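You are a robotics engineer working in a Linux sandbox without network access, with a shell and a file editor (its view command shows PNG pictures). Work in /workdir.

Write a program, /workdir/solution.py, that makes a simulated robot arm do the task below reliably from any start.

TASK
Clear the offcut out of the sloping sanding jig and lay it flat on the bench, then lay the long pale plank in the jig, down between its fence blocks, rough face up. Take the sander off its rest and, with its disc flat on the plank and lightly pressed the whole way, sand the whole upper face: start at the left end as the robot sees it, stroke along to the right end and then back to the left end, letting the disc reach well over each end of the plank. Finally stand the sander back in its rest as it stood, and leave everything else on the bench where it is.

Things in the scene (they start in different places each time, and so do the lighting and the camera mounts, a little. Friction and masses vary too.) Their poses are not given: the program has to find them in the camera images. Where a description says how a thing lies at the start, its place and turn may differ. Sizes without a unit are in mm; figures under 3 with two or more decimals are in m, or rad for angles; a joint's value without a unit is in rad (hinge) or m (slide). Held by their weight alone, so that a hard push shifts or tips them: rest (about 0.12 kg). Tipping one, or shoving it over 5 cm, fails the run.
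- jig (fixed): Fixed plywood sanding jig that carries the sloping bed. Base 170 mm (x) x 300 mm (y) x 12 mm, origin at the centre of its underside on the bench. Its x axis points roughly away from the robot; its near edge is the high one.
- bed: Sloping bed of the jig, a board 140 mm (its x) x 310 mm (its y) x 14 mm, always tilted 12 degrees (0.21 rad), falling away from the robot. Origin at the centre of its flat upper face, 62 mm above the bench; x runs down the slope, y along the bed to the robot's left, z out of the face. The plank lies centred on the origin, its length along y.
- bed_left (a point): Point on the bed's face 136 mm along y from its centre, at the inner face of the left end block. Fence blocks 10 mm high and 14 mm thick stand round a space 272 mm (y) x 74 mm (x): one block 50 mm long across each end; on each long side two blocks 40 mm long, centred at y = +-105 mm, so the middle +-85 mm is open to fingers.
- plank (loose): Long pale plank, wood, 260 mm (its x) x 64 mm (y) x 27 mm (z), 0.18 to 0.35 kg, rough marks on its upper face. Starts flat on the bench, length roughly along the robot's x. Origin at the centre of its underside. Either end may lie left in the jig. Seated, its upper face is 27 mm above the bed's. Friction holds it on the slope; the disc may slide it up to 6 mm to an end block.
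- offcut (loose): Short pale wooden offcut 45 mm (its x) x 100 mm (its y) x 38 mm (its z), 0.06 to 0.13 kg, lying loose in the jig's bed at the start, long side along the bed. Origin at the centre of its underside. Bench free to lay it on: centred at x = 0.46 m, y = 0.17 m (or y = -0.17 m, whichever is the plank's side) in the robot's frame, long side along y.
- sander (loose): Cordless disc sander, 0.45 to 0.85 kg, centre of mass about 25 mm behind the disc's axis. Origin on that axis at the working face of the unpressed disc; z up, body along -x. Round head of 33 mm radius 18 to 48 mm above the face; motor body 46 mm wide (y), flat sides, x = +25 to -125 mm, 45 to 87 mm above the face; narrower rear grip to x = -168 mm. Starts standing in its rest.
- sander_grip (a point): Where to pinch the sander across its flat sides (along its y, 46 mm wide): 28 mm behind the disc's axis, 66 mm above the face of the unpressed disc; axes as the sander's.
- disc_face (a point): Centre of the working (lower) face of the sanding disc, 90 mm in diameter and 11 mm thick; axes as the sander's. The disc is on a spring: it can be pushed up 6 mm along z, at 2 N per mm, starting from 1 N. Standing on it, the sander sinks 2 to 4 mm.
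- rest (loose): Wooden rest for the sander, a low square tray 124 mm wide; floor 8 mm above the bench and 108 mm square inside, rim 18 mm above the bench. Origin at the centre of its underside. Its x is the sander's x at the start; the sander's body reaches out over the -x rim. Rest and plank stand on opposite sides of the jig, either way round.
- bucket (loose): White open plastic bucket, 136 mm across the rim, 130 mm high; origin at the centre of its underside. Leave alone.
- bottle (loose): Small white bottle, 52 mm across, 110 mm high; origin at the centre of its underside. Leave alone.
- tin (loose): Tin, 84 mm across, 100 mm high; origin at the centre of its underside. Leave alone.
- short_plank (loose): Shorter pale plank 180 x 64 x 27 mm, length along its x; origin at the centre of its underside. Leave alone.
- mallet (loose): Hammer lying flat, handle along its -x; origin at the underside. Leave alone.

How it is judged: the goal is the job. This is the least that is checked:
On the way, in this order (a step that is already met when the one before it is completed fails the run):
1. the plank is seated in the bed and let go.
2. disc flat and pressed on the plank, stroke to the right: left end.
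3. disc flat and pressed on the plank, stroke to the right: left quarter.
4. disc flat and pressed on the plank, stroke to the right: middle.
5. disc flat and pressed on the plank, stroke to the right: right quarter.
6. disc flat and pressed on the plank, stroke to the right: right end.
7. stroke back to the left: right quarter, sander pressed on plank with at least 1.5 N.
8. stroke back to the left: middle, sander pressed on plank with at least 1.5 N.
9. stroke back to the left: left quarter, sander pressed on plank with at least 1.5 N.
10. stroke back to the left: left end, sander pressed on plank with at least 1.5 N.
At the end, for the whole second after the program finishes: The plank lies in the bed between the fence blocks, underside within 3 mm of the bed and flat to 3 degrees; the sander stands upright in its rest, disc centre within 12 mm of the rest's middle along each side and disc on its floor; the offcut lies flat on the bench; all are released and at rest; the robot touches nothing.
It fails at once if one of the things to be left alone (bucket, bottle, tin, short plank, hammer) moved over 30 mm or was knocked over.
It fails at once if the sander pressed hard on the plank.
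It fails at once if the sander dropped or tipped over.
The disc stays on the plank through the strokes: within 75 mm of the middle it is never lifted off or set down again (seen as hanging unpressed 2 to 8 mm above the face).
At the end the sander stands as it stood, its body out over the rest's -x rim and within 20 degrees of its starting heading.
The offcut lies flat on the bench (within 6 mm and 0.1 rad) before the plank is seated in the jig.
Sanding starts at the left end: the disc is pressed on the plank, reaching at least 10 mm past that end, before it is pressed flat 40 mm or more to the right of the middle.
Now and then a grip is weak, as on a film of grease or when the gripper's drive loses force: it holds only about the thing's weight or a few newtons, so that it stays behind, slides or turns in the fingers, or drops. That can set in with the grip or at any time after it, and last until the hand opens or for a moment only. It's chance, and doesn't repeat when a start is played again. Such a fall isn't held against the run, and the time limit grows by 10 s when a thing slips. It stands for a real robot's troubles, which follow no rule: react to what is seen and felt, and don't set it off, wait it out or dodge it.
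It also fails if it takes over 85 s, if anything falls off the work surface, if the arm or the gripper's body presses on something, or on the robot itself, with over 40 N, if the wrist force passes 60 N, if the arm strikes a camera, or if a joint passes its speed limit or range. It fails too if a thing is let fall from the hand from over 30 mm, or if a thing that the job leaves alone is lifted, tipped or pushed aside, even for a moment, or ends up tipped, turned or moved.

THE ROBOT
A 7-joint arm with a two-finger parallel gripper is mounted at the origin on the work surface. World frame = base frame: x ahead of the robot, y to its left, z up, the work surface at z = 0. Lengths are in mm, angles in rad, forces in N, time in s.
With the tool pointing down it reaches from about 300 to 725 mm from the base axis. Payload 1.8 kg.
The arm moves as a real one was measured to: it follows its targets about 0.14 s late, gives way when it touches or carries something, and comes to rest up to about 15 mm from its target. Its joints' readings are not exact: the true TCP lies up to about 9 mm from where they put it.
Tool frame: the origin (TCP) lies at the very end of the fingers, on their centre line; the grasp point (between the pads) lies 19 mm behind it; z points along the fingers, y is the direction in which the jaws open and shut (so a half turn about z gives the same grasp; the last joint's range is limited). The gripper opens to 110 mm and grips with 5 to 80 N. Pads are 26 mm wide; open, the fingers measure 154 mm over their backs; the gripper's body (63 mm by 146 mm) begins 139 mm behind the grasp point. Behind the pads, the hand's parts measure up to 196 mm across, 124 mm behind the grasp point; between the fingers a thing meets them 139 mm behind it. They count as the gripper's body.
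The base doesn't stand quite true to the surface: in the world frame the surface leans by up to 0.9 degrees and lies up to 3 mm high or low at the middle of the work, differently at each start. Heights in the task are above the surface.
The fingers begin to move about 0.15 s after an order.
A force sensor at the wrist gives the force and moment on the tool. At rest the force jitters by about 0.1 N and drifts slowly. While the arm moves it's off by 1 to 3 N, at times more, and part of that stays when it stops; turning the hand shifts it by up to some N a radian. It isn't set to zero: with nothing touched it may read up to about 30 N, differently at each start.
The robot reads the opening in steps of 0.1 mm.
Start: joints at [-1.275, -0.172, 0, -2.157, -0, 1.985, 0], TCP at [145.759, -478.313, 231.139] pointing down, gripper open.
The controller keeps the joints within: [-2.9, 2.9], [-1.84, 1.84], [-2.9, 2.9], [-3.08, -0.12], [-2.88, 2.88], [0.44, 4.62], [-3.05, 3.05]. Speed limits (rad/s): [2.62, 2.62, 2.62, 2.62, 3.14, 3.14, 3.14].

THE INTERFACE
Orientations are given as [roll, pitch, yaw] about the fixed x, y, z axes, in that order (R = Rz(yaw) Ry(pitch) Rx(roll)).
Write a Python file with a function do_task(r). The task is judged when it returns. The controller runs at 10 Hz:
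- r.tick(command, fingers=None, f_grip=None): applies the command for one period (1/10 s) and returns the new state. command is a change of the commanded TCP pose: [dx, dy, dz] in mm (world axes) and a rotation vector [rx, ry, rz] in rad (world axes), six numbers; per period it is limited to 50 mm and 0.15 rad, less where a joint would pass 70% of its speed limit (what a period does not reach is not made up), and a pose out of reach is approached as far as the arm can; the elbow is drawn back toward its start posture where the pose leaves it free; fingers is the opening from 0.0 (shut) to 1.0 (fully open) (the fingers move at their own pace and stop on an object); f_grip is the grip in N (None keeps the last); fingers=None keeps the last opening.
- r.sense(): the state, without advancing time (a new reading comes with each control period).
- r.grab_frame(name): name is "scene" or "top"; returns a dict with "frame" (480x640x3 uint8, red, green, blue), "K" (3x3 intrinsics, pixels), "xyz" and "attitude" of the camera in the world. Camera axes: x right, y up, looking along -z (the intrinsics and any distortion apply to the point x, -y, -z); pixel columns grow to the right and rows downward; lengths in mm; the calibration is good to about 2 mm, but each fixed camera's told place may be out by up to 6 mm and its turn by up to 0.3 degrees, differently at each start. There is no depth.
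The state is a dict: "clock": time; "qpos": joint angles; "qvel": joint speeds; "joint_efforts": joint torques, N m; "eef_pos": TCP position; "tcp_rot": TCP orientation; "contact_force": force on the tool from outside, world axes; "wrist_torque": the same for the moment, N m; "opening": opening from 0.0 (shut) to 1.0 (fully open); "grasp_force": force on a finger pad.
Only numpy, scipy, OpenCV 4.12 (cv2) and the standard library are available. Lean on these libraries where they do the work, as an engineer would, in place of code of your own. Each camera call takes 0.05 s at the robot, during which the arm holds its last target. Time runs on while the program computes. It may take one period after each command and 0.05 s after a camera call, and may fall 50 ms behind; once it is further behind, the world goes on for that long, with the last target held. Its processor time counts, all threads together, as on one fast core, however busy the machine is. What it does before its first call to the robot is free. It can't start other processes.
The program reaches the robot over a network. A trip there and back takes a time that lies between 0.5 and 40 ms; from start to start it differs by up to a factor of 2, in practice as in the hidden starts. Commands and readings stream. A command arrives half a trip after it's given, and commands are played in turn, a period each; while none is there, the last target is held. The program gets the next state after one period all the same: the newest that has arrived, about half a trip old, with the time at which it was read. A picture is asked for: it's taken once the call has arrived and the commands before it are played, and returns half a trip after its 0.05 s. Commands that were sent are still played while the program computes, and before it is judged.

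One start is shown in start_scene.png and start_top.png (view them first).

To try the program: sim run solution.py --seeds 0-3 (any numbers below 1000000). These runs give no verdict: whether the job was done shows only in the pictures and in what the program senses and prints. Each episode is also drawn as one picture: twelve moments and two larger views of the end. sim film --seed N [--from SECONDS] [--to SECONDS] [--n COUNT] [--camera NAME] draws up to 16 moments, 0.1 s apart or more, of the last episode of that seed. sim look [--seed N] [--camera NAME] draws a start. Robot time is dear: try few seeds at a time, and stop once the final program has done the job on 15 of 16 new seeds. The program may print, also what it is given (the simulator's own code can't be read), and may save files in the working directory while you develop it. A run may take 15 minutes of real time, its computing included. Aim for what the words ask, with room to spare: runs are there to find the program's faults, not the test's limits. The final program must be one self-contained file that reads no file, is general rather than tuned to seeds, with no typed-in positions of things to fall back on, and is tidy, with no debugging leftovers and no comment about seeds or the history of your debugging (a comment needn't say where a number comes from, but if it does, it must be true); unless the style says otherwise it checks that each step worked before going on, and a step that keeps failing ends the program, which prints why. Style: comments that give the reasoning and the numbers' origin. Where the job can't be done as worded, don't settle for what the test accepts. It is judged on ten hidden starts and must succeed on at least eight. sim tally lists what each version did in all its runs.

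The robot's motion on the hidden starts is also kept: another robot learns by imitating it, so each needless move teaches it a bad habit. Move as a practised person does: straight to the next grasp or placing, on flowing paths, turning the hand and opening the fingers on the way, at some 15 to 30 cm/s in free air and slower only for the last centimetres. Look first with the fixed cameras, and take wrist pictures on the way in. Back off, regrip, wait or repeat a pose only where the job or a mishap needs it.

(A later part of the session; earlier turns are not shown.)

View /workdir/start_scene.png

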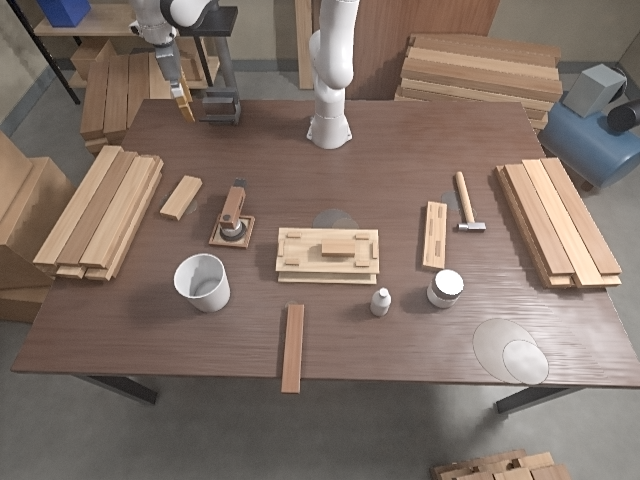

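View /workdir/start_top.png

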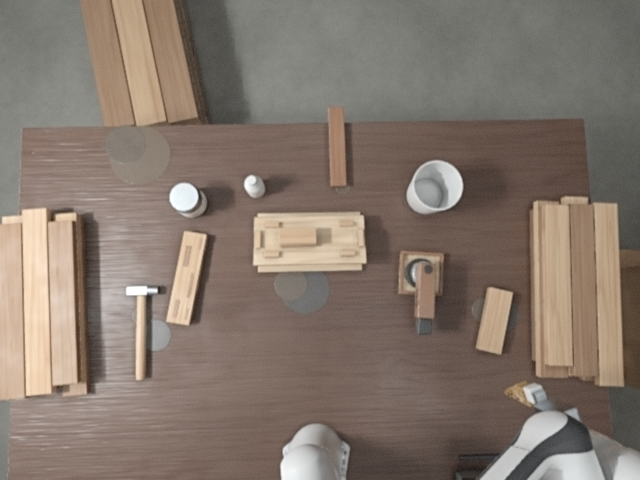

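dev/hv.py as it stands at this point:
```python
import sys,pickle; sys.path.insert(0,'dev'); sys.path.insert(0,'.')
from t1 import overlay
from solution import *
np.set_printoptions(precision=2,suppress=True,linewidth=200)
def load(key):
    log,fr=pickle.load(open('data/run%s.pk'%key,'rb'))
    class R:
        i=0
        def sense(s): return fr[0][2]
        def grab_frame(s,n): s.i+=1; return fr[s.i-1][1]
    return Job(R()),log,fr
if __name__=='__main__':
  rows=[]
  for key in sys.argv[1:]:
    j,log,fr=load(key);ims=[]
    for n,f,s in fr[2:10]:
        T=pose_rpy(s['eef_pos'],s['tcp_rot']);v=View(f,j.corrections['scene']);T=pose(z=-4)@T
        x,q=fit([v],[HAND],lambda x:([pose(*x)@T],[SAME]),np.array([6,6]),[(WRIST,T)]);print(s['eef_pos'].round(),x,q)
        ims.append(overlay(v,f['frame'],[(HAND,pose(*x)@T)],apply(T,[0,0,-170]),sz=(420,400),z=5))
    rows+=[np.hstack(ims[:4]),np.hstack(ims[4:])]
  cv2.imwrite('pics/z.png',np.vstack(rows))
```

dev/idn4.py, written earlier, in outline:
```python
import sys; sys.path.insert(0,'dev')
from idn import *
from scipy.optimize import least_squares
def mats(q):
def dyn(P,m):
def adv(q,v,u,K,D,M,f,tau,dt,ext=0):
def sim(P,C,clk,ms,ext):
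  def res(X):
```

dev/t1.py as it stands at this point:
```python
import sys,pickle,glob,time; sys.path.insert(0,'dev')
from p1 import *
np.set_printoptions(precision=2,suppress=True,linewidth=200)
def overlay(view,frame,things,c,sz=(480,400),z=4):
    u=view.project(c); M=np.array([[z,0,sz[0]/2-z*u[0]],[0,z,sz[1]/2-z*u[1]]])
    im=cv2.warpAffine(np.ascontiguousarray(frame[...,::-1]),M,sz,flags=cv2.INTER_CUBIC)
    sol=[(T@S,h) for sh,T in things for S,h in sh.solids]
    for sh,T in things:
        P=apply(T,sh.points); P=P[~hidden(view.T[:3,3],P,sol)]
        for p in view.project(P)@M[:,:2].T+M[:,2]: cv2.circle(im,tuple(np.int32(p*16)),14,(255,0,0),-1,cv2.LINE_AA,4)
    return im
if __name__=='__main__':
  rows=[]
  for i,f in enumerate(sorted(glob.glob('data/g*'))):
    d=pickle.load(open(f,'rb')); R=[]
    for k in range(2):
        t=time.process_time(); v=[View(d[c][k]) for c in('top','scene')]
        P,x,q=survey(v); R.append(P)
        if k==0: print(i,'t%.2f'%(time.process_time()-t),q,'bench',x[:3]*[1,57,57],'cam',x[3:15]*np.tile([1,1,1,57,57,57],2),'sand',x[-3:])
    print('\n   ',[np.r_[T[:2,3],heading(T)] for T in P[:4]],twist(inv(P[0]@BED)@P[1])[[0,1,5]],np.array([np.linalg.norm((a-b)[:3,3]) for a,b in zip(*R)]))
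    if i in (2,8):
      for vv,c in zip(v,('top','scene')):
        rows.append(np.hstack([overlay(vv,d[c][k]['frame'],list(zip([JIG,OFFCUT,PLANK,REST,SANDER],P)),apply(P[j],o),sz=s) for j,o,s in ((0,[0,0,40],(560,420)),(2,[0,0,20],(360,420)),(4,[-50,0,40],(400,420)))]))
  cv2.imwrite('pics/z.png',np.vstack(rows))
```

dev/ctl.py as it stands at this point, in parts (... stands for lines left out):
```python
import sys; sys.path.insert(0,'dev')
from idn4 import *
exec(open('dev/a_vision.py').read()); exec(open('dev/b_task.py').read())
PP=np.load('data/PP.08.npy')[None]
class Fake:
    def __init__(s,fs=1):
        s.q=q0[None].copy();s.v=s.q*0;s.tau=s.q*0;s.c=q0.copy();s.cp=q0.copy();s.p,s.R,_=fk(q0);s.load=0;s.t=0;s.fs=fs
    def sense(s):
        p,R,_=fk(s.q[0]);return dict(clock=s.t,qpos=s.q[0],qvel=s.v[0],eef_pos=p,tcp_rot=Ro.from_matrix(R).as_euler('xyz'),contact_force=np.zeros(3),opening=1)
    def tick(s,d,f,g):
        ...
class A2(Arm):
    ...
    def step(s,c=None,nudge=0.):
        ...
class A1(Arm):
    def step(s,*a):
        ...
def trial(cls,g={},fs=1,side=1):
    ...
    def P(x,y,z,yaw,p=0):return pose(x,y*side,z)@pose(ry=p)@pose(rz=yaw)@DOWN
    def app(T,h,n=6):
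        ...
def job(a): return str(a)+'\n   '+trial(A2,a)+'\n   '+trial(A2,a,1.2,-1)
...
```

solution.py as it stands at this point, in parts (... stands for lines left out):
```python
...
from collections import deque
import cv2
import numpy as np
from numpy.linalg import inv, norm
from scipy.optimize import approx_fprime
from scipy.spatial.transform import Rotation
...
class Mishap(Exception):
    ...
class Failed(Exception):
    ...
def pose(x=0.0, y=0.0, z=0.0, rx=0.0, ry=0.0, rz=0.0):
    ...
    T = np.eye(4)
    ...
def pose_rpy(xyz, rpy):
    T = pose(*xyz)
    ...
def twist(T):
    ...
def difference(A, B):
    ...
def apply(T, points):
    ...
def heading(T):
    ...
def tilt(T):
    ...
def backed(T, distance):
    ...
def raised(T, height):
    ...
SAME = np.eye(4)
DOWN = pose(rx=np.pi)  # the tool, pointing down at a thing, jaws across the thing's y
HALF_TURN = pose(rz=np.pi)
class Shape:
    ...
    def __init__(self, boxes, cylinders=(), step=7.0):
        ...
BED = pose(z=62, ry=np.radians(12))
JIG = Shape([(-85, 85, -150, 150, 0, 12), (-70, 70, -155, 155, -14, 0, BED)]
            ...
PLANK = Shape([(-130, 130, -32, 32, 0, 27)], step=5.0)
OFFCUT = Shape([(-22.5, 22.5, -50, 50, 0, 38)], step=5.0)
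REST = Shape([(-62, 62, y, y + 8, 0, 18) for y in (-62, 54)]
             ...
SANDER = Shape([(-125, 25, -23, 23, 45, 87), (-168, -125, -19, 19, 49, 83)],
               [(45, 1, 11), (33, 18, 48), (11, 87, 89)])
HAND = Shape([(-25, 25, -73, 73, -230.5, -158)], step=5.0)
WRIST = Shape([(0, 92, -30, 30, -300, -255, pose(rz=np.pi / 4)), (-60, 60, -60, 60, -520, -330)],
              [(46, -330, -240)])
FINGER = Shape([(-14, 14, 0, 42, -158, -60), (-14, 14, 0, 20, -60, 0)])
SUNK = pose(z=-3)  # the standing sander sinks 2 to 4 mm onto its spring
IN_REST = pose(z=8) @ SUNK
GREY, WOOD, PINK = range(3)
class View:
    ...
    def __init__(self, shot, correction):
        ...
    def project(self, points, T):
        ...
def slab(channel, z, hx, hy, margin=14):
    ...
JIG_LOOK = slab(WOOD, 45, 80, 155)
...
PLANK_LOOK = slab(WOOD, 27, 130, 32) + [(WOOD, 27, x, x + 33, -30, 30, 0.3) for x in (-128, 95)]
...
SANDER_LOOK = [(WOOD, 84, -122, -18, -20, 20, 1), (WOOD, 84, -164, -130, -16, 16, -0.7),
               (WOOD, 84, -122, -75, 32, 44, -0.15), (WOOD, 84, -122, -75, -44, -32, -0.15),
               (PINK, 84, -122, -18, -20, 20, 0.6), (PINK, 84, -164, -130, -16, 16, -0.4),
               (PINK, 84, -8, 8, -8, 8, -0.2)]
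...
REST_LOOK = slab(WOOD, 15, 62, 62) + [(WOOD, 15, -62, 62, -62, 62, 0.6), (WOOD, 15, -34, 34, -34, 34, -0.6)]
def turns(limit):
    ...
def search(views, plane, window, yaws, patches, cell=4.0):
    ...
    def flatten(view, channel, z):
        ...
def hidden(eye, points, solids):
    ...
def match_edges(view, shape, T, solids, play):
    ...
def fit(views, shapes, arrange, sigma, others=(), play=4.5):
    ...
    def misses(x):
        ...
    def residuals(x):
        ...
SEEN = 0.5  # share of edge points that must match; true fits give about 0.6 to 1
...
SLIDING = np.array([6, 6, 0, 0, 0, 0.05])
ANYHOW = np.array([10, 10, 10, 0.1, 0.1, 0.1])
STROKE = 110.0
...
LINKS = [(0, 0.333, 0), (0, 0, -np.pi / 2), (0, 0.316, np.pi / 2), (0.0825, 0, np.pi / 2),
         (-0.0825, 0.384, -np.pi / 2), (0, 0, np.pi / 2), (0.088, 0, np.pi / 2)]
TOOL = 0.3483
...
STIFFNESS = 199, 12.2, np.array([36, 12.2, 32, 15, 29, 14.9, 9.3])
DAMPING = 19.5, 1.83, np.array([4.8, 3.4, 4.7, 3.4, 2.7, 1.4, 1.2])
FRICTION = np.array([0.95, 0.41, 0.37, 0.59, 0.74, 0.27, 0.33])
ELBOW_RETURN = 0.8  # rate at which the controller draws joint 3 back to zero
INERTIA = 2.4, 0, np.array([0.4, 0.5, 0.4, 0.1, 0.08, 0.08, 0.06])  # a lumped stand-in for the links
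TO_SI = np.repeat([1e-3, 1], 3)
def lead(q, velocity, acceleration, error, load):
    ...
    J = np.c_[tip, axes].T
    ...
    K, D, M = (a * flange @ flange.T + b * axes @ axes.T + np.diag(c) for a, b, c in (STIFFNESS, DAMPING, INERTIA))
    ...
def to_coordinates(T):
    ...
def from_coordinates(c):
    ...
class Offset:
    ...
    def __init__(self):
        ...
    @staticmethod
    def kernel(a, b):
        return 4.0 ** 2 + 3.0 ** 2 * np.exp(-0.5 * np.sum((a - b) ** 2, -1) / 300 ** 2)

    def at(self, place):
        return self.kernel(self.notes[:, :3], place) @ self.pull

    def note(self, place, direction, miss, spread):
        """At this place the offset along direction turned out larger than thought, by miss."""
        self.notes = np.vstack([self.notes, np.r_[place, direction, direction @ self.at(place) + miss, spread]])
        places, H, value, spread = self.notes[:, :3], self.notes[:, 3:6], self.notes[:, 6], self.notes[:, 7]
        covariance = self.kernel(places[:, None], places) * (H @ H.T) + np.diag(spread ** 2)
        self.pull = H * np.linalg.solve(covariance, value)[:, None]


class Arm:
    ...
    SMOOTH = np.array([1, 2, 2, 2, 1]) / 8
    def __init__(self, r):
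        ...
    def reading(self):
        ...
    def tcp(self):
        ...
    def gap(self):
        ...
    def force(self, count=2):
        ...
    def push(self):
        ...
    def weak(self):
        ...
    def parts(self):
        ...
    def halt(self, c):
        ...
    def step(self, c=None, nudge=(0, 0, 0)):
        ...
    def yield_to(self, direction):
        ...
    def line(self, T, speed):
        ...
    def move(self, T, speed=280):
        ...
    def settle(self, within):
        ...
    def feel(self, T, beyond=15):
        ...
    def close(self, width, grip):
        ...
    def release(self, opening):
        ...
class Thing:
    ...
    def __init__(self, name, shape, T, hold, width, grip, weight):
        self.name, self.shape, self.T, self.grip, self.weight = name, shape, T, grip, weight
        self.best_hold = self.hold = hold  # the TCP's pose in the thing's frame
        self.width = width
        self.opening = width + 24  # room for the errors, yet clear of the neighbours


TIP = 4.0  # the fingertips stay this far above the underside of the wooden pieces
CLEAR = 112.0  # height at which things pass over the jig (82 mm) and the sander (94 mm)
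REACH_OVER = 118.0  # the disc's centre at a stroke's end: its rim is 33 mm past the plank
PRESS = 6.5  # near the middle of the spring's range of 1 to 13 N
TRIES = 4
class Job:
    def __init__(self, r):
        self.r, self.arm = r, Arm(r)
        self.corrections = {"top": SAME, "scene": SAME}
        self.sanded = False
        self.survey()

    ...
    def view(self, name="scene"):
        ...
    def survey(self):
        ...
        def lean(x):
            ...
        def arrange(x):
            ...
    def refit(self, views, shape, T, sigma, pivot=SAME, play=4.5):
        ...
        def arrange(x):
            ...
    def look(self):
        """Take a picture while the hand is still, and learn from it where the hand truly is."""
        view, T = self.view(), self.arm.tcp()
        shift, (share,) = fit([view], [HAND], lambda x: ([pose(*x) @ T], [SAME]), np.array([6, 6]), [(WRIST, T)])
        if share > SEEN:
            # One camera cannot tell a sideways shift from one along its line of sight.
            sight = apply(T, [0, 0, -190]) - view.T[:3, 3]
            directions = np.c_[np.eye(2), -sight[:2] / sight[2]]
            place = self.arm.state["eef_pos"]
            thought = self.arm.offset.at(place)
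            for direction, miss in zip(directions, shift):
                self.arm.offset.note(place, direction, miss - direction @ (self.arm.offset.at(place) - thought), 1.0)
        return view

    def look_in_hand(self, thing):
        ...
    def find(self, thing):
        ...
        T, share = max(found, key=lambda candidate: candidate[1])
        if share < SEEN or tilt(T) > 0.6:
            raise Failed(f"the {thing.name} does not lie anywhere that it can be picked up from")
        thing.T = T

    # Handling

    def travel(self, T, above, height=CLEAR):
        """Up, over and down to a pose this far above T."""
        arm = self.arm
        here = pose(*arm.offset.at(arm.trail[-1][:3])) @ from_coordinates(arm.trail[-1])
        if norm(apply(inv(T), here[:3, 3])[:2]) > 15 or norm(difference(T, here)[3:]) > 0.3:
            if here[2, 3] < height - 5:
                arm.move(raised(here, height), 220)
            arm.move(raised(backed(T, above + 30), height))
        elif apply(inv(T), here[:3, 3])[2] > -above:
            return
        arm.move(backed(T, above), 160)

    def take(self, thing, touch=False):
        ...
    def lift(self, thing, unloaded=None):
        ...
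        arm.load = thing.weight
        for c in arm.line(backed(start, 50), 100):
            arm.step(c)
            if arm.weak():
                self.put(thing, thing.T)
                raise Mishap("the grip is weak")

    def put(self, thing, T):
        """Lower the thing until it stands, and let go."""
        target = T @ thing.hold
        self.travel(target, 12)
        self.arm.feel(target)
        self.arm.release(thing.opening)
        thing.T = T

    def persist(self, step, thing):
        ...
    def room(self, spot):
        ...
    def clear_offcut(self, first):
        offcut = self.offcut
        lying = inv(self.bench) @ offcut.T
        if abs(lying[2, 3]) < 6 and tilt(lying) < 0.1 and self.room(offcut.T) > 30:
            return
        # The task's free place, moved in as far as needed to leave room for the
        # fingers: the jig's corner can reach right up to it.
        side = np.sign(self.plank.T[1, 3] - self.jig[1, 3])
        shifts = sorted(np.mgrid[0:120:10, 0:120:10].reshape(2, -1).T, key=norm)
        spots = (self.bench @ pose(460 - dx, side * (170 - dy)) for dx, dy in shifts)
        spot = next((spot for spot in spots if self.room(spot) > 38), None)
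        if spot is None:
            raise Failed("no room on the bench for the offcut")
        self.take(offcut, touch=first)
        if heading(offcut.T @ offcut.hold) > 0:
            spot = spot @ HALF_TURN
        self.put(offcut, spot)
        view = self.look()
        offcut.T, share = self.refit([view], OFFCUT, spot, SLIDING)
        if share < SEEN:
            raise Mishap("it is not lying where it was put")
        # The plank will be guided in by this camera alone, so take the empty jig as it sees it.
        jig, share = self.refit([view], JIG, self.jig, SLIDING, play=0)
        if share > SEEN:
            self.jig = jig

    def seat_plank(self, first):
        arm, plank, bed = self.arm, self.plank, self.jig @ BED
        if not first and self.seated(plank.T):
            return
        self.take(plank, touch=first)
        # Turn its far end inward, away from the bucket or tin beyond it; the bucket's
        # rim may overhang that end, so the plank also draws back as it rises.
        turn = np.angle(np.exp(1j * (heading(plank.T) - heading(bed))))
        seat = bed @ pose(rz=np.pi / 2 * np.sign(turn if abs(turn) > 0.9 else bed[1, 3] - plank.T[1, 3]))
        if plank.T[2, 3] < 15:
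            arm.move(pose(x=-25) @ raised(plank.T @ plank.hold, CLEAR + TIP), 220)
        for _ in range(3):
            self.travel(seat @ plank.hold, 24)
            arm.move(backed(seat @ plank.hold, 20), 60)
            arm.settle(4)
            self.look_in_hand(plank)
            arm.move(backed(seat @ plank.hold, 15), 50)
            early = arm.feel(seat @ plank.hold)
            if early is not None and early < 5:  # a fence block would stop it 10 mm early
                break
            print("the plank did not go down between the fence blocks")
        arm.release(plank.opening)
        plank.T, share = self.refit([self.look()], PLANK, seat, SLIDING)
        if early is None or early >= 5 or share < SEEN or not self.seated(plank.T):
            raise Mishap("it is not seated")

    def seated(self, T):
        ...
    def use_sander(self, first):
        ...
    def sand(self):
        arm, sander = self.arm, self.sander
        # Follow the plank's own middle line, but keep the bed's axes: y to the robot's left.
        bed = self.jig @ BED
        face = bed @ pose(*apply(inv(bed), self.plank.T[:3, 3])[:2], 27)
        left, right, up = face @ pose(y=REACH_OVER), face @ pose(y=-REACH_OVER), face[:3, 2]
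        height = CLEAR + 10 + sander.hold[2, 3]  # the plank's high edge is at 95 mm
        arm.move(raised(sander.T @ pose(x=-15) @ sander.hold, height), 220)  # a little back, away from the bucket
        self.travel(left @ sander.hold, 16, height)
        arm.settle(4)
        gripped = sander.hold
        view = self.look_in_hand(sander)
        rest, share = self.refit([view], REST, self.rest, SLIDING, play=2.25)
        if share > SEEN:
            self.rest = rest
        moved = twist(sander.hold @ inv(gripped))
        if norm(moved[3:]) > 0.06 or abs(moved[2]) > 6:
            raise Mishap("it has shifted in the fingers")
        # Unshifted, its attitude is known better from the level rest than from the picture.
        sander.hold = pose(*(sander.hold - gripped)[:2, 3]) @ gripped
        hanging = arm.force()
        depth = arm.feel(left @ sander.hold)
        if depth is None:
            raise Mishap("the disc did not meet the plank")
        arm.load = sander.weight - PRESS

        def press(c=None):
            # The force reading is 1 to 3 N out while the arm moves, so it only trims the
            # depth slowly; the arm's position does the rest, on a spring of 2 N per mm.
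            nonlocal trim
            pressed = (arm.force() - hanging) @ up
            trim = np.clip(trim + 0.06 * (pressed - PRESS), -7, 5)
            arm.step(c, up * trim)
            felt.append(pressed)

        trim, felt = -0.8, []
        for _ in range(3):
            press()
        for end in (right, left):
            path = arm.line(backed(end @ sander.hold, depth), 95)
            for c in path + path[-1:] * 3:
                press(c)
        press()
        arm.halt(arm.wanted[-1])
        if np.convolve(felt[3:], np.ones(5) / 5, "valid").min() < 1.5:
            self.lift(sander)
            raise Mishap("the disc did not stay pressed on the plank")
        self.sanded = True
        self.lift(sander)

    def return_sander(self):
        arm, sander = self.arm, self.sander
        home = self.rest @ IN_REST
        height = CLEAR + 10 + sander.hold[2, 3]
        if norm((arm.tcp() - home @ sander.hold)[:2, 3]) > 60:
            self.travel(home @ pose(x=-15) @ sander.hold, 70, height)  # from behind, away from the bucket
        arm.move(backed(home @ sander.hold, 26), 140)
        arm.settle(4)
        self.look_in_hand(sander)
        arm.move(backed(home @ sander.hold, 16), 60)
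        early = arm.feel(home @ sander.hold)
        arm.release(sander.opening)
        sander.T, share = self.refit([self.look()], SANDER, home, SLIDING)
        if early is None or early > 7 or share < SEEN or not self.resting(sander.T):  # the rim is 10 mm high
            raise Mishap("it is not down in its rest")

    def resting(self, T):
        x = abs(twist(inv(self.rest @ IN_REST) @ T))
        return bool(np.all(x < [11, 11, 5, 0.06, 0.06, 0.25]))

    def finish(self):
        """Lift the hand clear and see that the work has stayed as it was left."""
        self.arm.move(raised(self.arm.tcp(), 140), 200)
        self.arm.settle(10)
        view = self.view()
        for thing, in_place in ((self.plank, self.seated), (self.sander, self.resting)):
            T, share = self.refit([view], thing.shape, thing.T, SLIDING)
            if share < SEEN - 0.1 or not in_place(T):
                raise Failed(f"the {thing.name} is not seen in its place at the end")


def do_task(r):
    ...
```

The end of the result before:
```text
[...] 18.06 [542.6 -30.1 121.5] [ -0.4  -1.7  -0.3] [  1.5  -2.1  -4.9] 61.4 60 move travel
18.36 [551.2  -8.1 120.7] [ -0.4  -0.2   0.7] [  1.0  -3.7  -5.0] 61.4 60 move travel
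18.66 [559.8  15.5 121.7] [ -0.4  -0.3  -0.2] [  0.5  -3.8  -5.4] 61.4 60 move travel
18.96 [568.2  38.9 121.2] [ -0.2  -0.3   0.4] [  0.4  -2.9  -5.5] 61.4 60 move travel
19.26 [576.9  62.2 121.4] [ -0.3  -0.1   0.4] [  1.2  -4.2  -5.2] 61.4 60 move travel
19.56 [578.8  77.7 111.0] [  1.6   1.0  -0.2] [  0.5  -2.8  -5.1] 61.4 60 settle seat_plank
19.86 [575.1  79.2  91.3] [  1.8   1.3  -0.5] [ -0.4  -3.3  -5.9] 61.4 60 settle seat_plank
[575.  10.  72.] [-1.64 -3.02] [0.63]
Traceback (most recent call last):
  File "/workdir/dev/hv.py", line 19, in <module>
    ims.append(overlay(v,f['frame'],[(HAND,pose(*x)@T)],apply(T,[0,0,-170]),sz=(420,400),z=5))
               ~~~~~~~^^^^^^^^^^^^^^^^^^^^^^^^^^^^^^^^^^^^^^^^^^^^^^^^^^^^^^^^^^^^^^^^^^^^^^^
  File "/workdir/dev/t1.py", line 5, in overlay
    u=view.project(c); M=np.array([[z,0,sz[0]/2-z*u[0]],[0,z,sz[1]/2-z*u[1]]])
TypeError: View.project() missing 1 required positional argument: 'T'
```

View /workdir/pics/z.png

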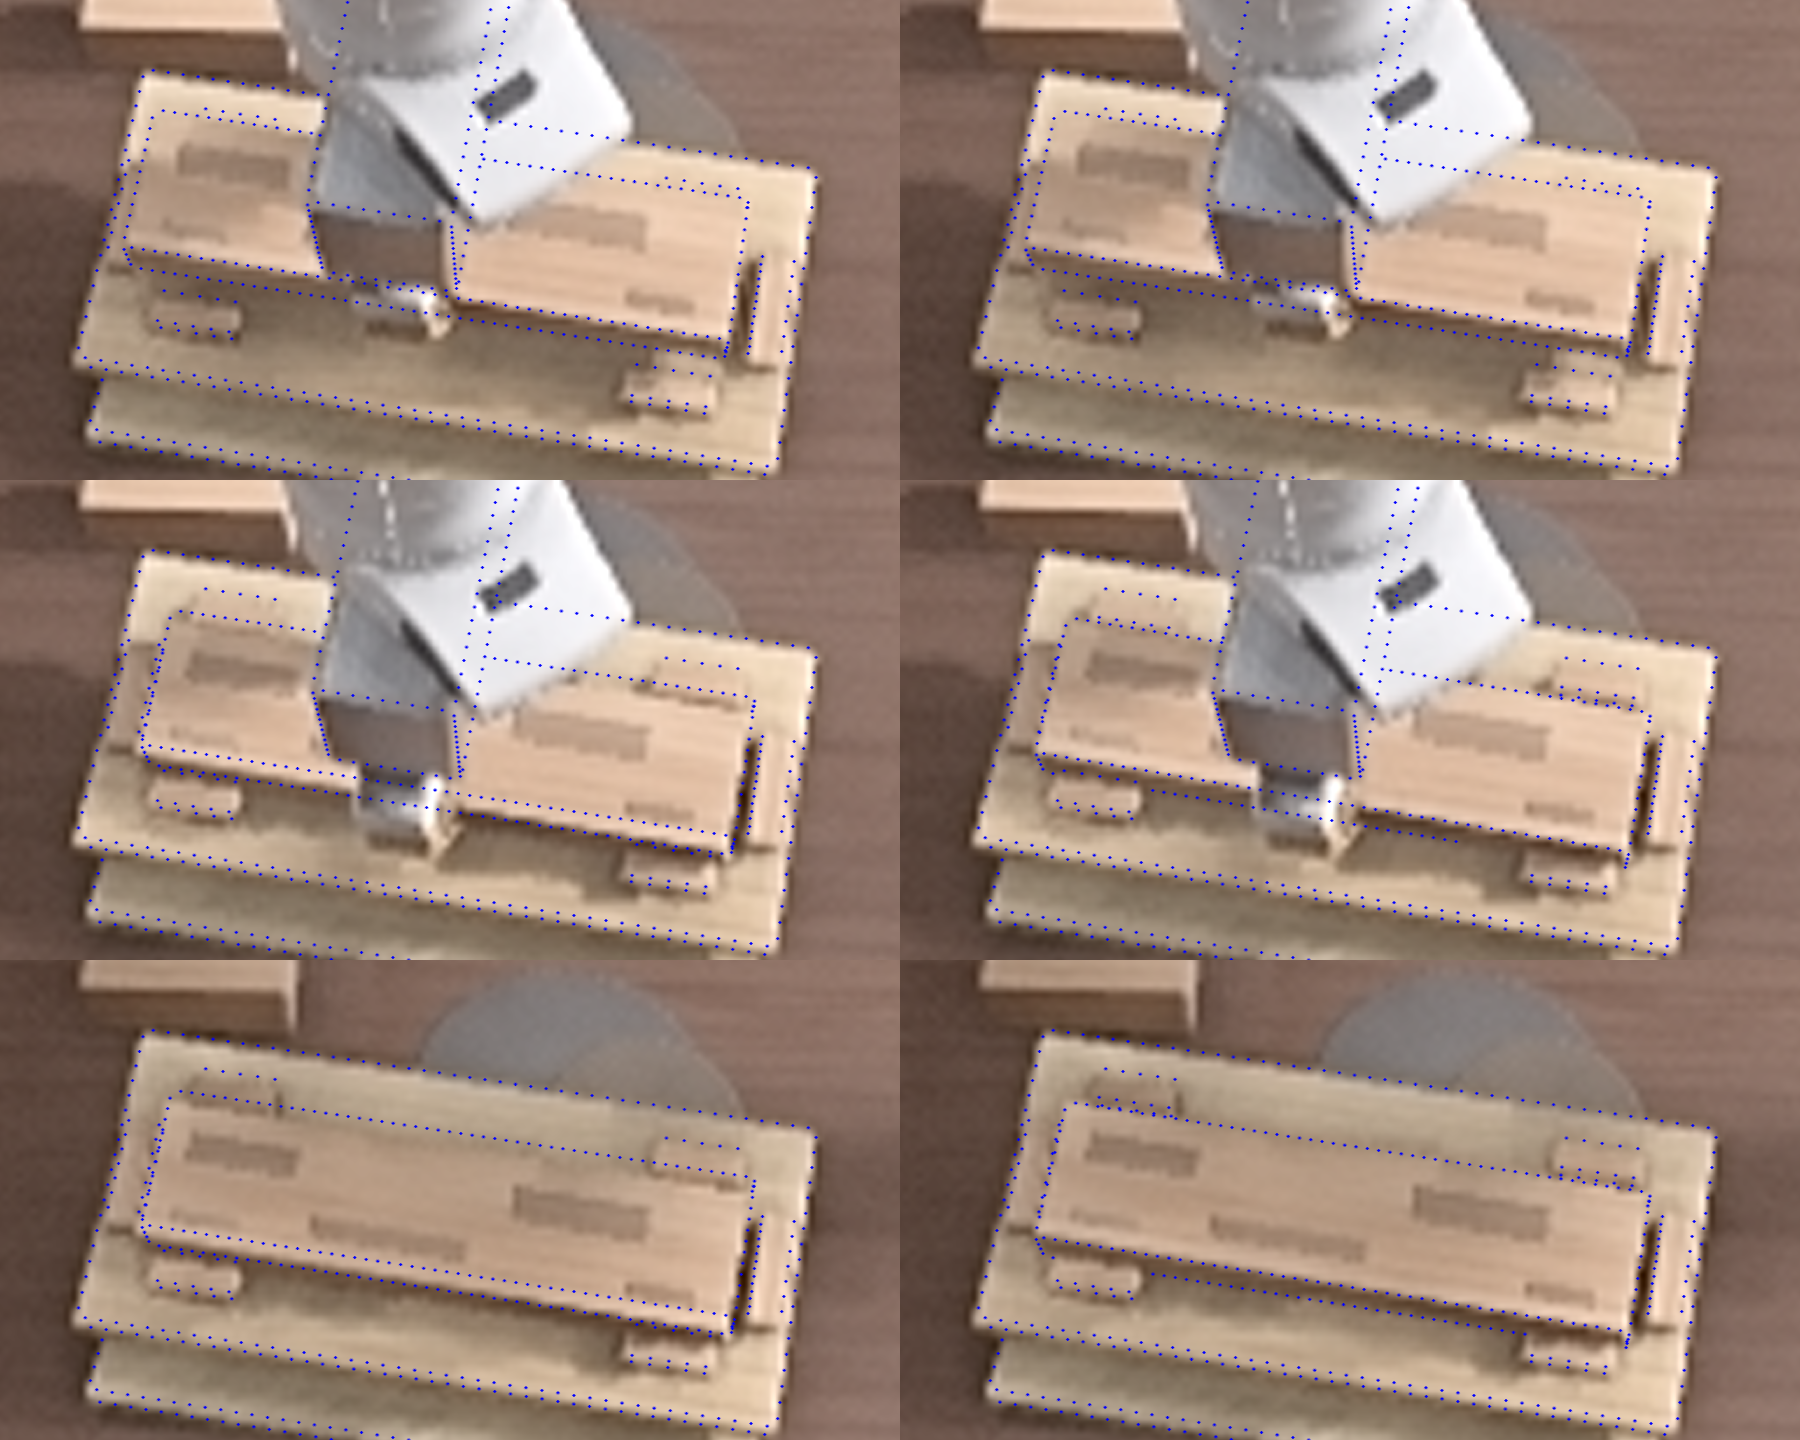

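```bash
cd /workdir; sed -i 's/u=view.project(c);/u=view.project(c,np.eye(4));/; s/view.project(P)@/view.project(P,np.eye(4))@/' dev/t1.py; python dev/hv.py 457103 454774
```

View /workdir/pics/z.png

```text
[575.  10.  72.] [-1.64 -3.02] [0.63]
[ 394. -172.    8.] [-2.95  3.99] [0.7]
[ 431. -331.    8.] [-4.98  3.82] [0.93]
[573. -26.  93.] [-2.74 -0.42] [0.71]
[571. -30.  71.] [-2.92 -0.22] [0.79]
[469. 358.  68.] [-1.18 -0.93] [0.7]
[577.  94. 172.] [-2.54 -2.85] [0.88]
[466. 355.  95.] [ 0.93 -0.32] [0.75]
[571.  73.  69.] [-3.73  0.38] [0.64]
[ 455. -160.    7.] [-2.26  5.74] [0.76]
[ 474. -286.    9.] [-6.69  5.99] [0.81]
[575.  78.  90.] [-5.1   2.69] [0.78]
[573.  78.  68.] [-2.79  2.8 ] [0.71]
[396. 348.  65.] [-3.4  2. ] [0.84]
[551. 197. 167.] [ 1.45 -0.55] [0.53]
[398. 346.  91.] [-3.72  0.92] [0.8]
```

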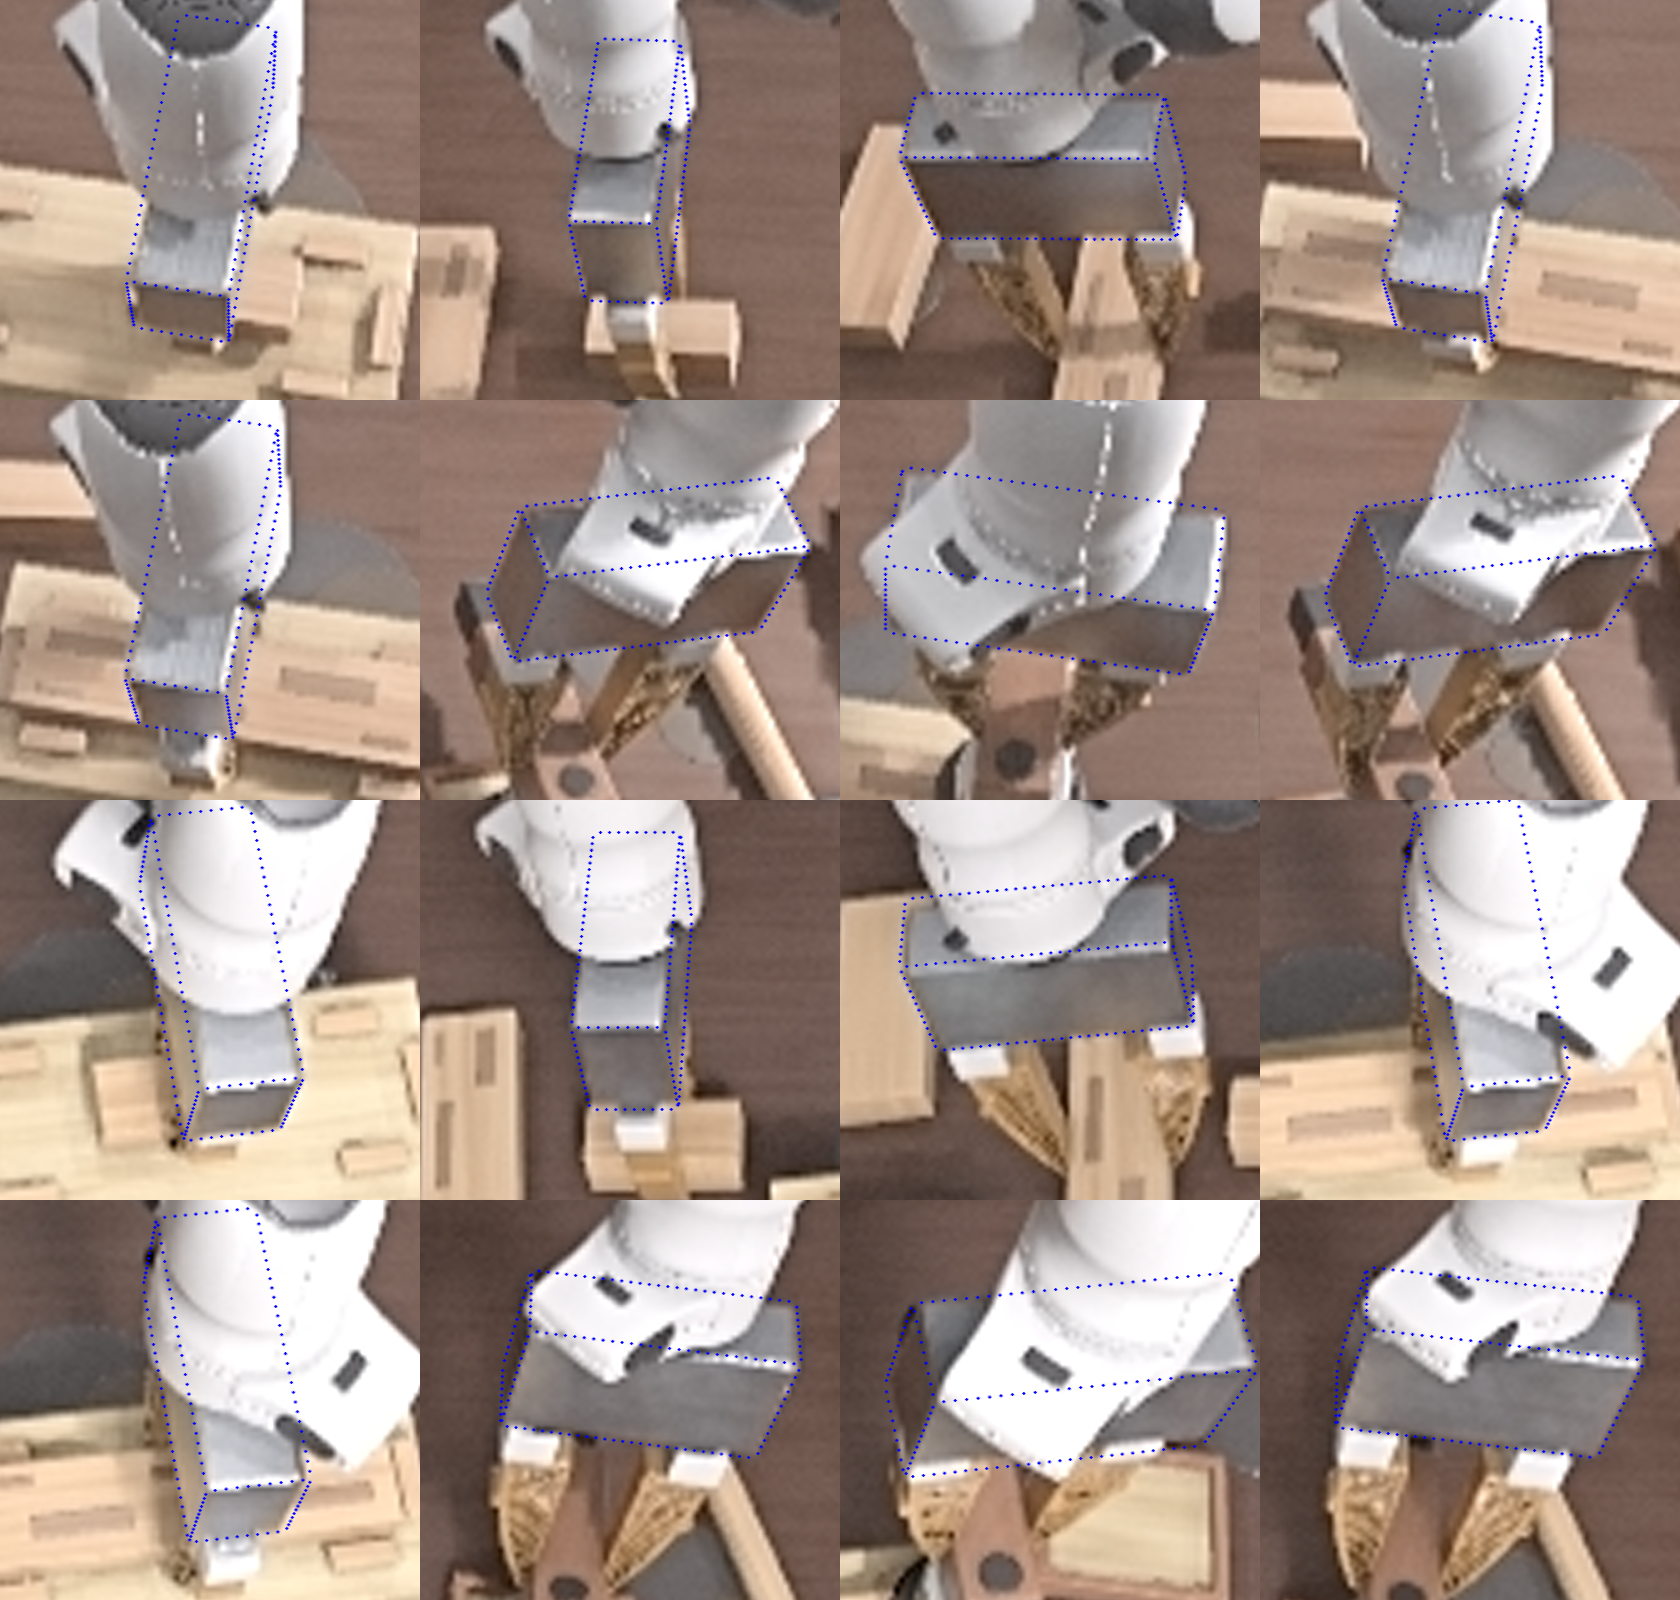

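```bash
cd /workdir; python - <<'E'
s=open('solution.py').read()
def rep(a,b):
    global s
    assert s.count(a)==1,(s.count(a),a)
    s=s.replace(a,b)
def between(a,b,new):
    global s
    i=s.index(a);j=s.index(b,i);s=s[:i]+new+s[j:]
rep('''        if share > SEEN:
            # One camera''','''        if share > SEEN + 0.1:
            # One camera''')
rep('''            for direction, miss in zip(directions, shift):
                self.arm.offset.note(place, direction, miss - direction @ (self.arm.offset.at(place) - thought), 1.0)
''','''            for direction, miss in zip(directions, shift):
                # Sightings of about the same pose differ by some 1.5 mm.
                self.arm.offset.note(place, direction, direction @ thought + miss, 1.5)
''')
between('    def note(self','        places, H','''    def note(self, place, direction, value, spread):
        """Take in a measurement of the offset along one direction."""
        self.notes = np.vstack([self.notes, np.r_[place, direction, value, spread]])
''')
rep('''        self.width = width
        self.opening = width + 24  # room for the errors, yet clear of the neighbours
''','''        self.width = width
        self.opening = width + 24  # room for the errors, yet clear of the neighbours
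        self.unloaded = None  # the upward force read without it, if it is heavy enough to feel
''')
between('    def travel(self','    def put(self','''    def travel(self, T, above, height=CLEAR, opening=None):
        """Up, over and down to a pose this far above T, setting the fingers on the way."""
        arm = self.arm
        here = pose(*arm.offset.at(arm.trail[-1][:3])) @ from_coordinates(arm.trail[-1])
        *aside, below = apply(inv(T), here[:3, 3])
        elsewhere = norm(aside) > 15 or norm(difference(T, here)[3:]) > 0.3
        if elsewhere and here[2, 3] < height - 5:
            arm.move(raised(here, height), 220)
        arm.opening = opening or arm.opening
        if elsewhere:
            arm.move(raised(backed(T, above + 30), height))
        if elsewhere or -below > above:
            arm.move(backed(T, above), 160)

    def take(self, thing, touch=False):
        """Grip the thing and lift it just clear. With touch, the fingertips first feel
        for the surface that it lies on, as the readings may be 9 mm out in height."""
        arm = self.arm
        # The wooden pieces look the same after a half turn; the hand then stays well inside its range.
        if thing is not self.sander:
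            thing.T = min(thing.T, thing.T @ HALF_TURN,
                          key=lambda T: abs(heading(T @ thing.best_hold) - heading(arm.tcp()) / 4))
        grasp = thing.T @ thing.best_hold
        self.travel(grasp, 14, max(CLEAR, grasp[2, 3] + 60), thing.opening)
        if touch:
            early = arm.feel(backed(grasp, -TIP))
            if early is None or early > 16:
                raise Mishap("the fingertips did not find the surface under it")
            place, up = arm.state["eef_pos"], thing.T[:3, 2]
            arm.offset.note(place, up, up @ arm.offset.at(place) - early, 0.6)
            arm.move(grasp)
            arm.step()
        else:
            arm.move(grasp, 50)
            arm.settle(3)
        if thing is self.sander:
            thing.unloaded = arm.force()[2]
        arm.close(thing.width, thing.grip)
        self.look()
        # Closing has centred the thing between the jaws and squared it to them.
        slid = twist(inv(grasp) @ arm.tcp())
        thing.hold = thing.best_hold @ pose(x=slid[0], z=slid[2], ry=slid[4])
        thing.T = arm.tcp() @ inv(thing.hold)
        if not self.lift(thing):
            arm.release(thing.opening)
            raise Mishap("the grip is weak")

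    def lift(self, thing):
        """Lift straight off. If the grip proves weak, lower again at once and return False."""
        arm = self.arm
        start = arm.tcp()
        arm.load = thing.weight
        for c in arm.line(backed(start, 50), 100 if thing.unloaded is None else 80):
            arm.step(c)
            # Once off its spring, even the lightest sander (4.4 N) must show half its weight.
            left_behind = (thing.unloaded is not None and (arm.tcp() - start)[2, 3] > 10
                           and arm.force()[2] > thing.unloaded - 2.2)
            if arm.weak() or left_behind:
                arm.halt(arm.wanted[1])
                arm.feel(start, beyond=1)
                return False
        return True

''')
rep('''        if plank.T[2, 3] < 15:
            arm.move(pose(x=-25)''','''        if plank.T[2, 3] < 15:
            arm.move(pose(x=-25)''')
rep('''        turn = np.angle(np.exp(1j * (heading(plank.T) - heading(bed))))
''','''        turn = heading(plank.T) - heading(bed)  # large only after a mishap: then turn the short way
''')
between('        moved = twist(sander.hold','    def return_sander','''        moved = twist(sander.hold @ inv(gripped))
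        shifted = norm(moved[3:]) > 0.06 or abs(moved[2]) > 6
        if not shifted:  # then its attitude is known better from the level rest than from the picture
            sander.hold = pose(*(sander.hold - gripped)[:2, 3]) @ gripped
        hanging = arm.force()
        depth = arm.feel(left @ sander.hold)
        if depth is None:
            raise Mishap("the disc did not meet the plank")
        track, left, right = (T @ pose(z=depth) for T in (face, left, right))
        trim, support, felt = -0.5, 0.0, []

        def press(c=None):
            # The force reading is 1 to 3 N out while the arm moves, so it only trims the
            # depth, slowly. The disc's spring (2 N per mm) is far stiffer than the arm,
            # so errors in depth are made good by carrying more or less of the sander.
            nonlocal trim, support
            felt.append((arm.force() - hanging) @ up)
            trim = np.clip(trim + 0.05 * (felt[-1] - PRESS), -7, 5)
            too_deep = arm.error[:3] @ up
            support = np.clip(support + 0.4 * too_deep, -8, 8)
            arm.load = sander.weight - 4.5 + support + 0.8 * too_deep
            arm.step(c, up * trim)

        for end in (left, right, left):
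            path = arm.line(end @ sander.hold, 95)
            path += path[-1:] * 3
            while path:
                if shifted or arm.weak():
                    self.regrip(track @ pose(z=trim))
                    shifted, support = False, 0.0
                    arm.halt(arm.wanted[-1] - np.r_[up * trim, 0, 0, 0])
                    path = arm.line(end @ sander.hold, 95)
                    path += path[-1:] * 3
                press(path.pop(0))
        arm.halt(arm.wanted[-1])
        while arm.weak() or not self.lift(sander):
            self.regrip(track @ pose(z=trim))
        # Any later mishap with it still in the hand takes it to its rest, not back to the slope.
        sander.T = self.rest @ IN_REST
        if np.convolve(felt, np.ones(5) / 5, "valid").min() < 1.5:
            raise Mishap("the disc did not stay pressed on the plank")
        self.sanded = True

    def regrip(self, track):
        """Grip the sander afresh where it stands on the plank. Its own weight keeps the
        disc pressed and levels it, but barely holds it on the slope: so be quick."""
        arm, sander = self.arm, self.sander
        self.regrips += 1
        if self.regrips > TRIES:
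            raise Failed("the grip on the sander keeps failing")
        print(f"{arm.state['clock']:.1f} s, sander: gripping it afresh")
        arm.halt(arm.wanted[1])
        x, y, _ = apply(inv(track), (arm.tcp() @ inv(sander.hold))[:3, 3])
        sander.T = track @ pose(x, y)
        grasp = sander.T @ sander.best_hold
        arm.opening, arm.width, arm.load = sander.width + 12, None, 0.0
        arm.move(grasp, 120)
        for _ in range(6):
            arm.step()
            if arm.gap() > sander.width + 4 and norm((arm.tcp() - grasp)[:3, 3]) < 6:
                break
        arm.close(sander.width, sander.grip)
        sander.T, _ = self.refit([self.look()], SANDER, sander.T, SLIDING)
        sander.hold = pose(*(inv(sander.T) @ arm.tcp())[:2, 3]) @ pose(z=sander.best_hold[2, 3]) @ DOWN

''')
rep('''        self.sanded = False
''','''        self.sanded, self.regrips = False, 0
''')
rep('TIP = 4.0','TIP = 3.0')
open('solution.py','w').write(s)
E
cat > dev/ctl2.py <<'E'
import sys; sys.path.insert(0,'dev'); sys.path.insert(0,'.')
from idn4 import *
from solution import *
PP=np.load('data/PP.08.npy')[None]
class Fake:
    def __init__(s,fs,W,slope,seed):
        s.q=q0[None].copy();s.v=s.q*0;s.tau=s.q*0;s.c=q0.copy();s.cp=q0.copy();s.p,s.R,_=fk(q0);s.W=W;s.t=0;s.fs=fs;s.plane=None;s.F=np.zeros(3);s.N=0;s.rng=np.random.default_rng(seed);s.bias=np.zeros(3);s.tr=[];s.sl=slope
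    def sense(s):
        p,R,_=fk(s.q[0]);m=min(norm(s.v)*8,1)
        return dict(clock=s.t,qpos=s.q[0],eef_pos=p,tcp_rot=Ro.from_matrix(R).as_euler('xyz'),contact_force=s.F+s.rng.normal(0,.15+.6*m,3)+s.bias,opening=1,grasp_force=80)
    def tick(s,d,f,g):
        s.p=s.p+d[:3];s.R=Ro.from_rotvec(d[3:]).as_matrix()@s.R;q=s.c;s.bias=.97*s.bias+s.rng.normal(0,.2,3)*min(norm(s.v)*8,1)
        for it in range(3):
            a,B,J=fk(q);Jp=np.linalg.pinv(J);q=q+Jp@np.r_[(s.p-a)/1000,Ro.from_matrix(s.R@B.T).as_rotvec()]-(it==0)*.08*(np.eye(7)-Jp@J)[:,2]*q[2]
        K,D,M=dyn(PP,mats(s.q[0]))
        for i in range(10):
            p,_,J=fk(s.q[0]);s.N=0;s.F=np.array([0,0,-s.W])
            if s.plane is not None:
                l=apply(inv(s.plane),p);d=-l[2]+s.sl*l[1];s.N=np.clip(d*10,0,1)+2*max(d,0)+10*max(d-6,0);v=J[:3]@s.v[0];n=s.plane[:3,2];v=v-n*(v@n)
                s.F=s.F+s.N*(n-.25*v/(norm(v)+.01))
            u=((i+1)*.01-PP[0,27])/.1;u=s.c+np.clip(u,0,1)*(q-s.c)+np.clip(u,-1,0)*(s.c-s.cp)
            s.q,s.v=adv(s.q,s.v,u,K,D,M,PP[:,18:25]*s.fs,s.tau,.01,J[:3].T@s.F)
        s.cp,s.c=s.c,q;s.t+=.1;s.tr.append(s.N);return s.sense()
def trial(g,k):
    r=Fake((1,1.2,.85,1)[k],(5.5,8.3,4.4,7)[k],(.008,-.012,0,.015)[k],k);arm=Arm(r);arm.load=6.4
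    face=pose((565,620,590,600)[k],(-25,30,80,-50)[k],150)@pose(ry=.21,rz=(-.14,.1,.12,0)[k]);left,right,up=face@pose(y=118)@DOWN,face@pose(y=-118)@DOWN,face[:3,2]
    arm.move(pose(480,(330,-330)[k%2],180)@DOWN);arm.move(backed(left,46));r.plane=face;arm.move(backed(left,16),160);arm.settle(4);hanging=arm.force()
    depth=arm.feel(left);n=len(r.tr);trim=g['t0'];support=0;E=[]
    for end in (left,right,left):
        path=arm.line(backed(end,depth),95)
        for c in path+path[-1:]*3:
            trim=np.clip(trim+g['kf']*((arm.force()-hanging)@up-6.5),-7,5);e=arm.error[:3]@up;support=np.clip(support+g['ki']*e,-8,8)
            arm.load=6.4-g['l0']+support+g['kp']*e;arm.step(c,up*trim);E.append(arm.error)
    N=np.array(r.tr[n:]);return '[%.1f %.1f sd%.2f x%.1f]'%(N.min(),N.max(),N.std(),abs(np.array(E)[:,0]).max())
def job(a):
    g={**dict(t0=-.5,kf=.05,ki=.4,kp=.8,l0=4.5),**a};return str(a).ljust(40)+' '.join(trial(g,k) for k in range(4))
from multiprocessing import Pool
for o in Pool(4).map(job,eval(sys.argv[1])):print(o)
E
OMP_NUM_THREADS=1 python dev/ctl2.py "[{},dict(ki=0,kp=0,l0=6.5,t0=-.8),dict(l0=3),dict(l0=1.5),dict(l0=3,kp=1.5),dict(l0=3,ki=.2),dict(l0=3,ki=.6,kp=1.2),dict(l0=3,kf=.03),dict(l0=3,kf=.08),dict(l0=3,kp=.3),dict(l0=3,t0=0),dict(l0=2,t0=0,kp=1.2,ki=.3)]"
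```

```text
{}                                      [3.8 8.9 sd1.38 x2.6] [4.1 9.1 sd1.69 x3.7] [3.2 8.0 sd1.17 x1.9] [3.4 9.5 sd1.85 x2.9]
{'ki': 0, 'kp': 0, 'l0': 6.5, 't0': -0.8}[5.2 7.2 sd0.47 x2.9] [4.7 8.0 sd0.60 x3.6] [4.4 8.1 sd0.78 x1.7] [4.4 7.1 sd0.76 x3.3]
{'l0': 3}                               [3.0 8.9 sd1.39 x2.5] [3.7 9.4 sd1.84 x3.9] [2.4 8.0 sd1.32 x1.9] [3.2 9.5 sd1.81 x2.7]
{'l0': 1.5}                             [2.3 8.9 sd1.46 x2.9] [2.4 9.6 sd2.03 x3.6] [1.6 8.2 sd1.51 x2.1] [2.2 9.5 sd1.82 x2.4]
{'l0': 3, 'kp': 1.5}                    [2.1 10.0 sd2.00 x2.9] [3.5 10.0 sd1.77 x3.8] [1.4 18.6 sd4.03 x2.6] [0.0 17.3 sd2.94 x2.8]
{'l0': 3, 'ki': 0.2}                    [3.0 8.7 sd1.22 x2.3] [3.6 9.2 sd1.74 x3.8] [2.4 8.3 sd1.48 x1.8] [3.1 9.1 sd1.52 x2.7]
{'l0': 3, 'ki': 0.6, 'kp': 1.2}         [3.1 9.0 sd1.59 x2.8] [3.8 9.4 sd1.77 x3.8] [2.4 8.8 sd1.47 x2.2] [3.0 9.6 sd1.91 x2.8]
{'l0': 3, 'kf': 0.03}                   [3.0 8.7 sd1.31 x2.3] [3.6 9.7 sd1.90 x3.8] [2.3 7.9 sd1.33 x1.8] [2.6 9.4 sd1.87 x2.7]
{'l0': 3, 'kf': 0.08}                   [3.0 9.3 sd1.41 x2.9] [3.7 9.2 sd1.56 x3.9] [2.4 8.2 sd1.27 x2.3] [3.2 8.8 sd1.59 x2.7]
{'l0': 3, 'kp': 0.3}                    [2.9 8.9 sd1.44 x2.7] [3.6 9.3 sd1.93 x3.8] [2.4 8.1 sd1.33 x1.9] [3.1 9.7 sd1.89 x2.5]
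{'l0': 3, 't0': 0}                      [2.9 8.9 sd1.46 x2.3] [3.5 9.2 sd1.85 x3.6] [2.3 8.1 sd1.49 x1.8] [3.1 9.5 sd1.85 x2.4]
{'l0': 2, 't0': 0, 'kp': 1.2, 'ki': 0.3}[2.5 9.0 sd1.49 x2.3] [2.8 9.5 sd1.91 x3.4] [1.8 8.2 sd1.68 x1.9] [2.5 9.2 sd1.74 x2.2]
```

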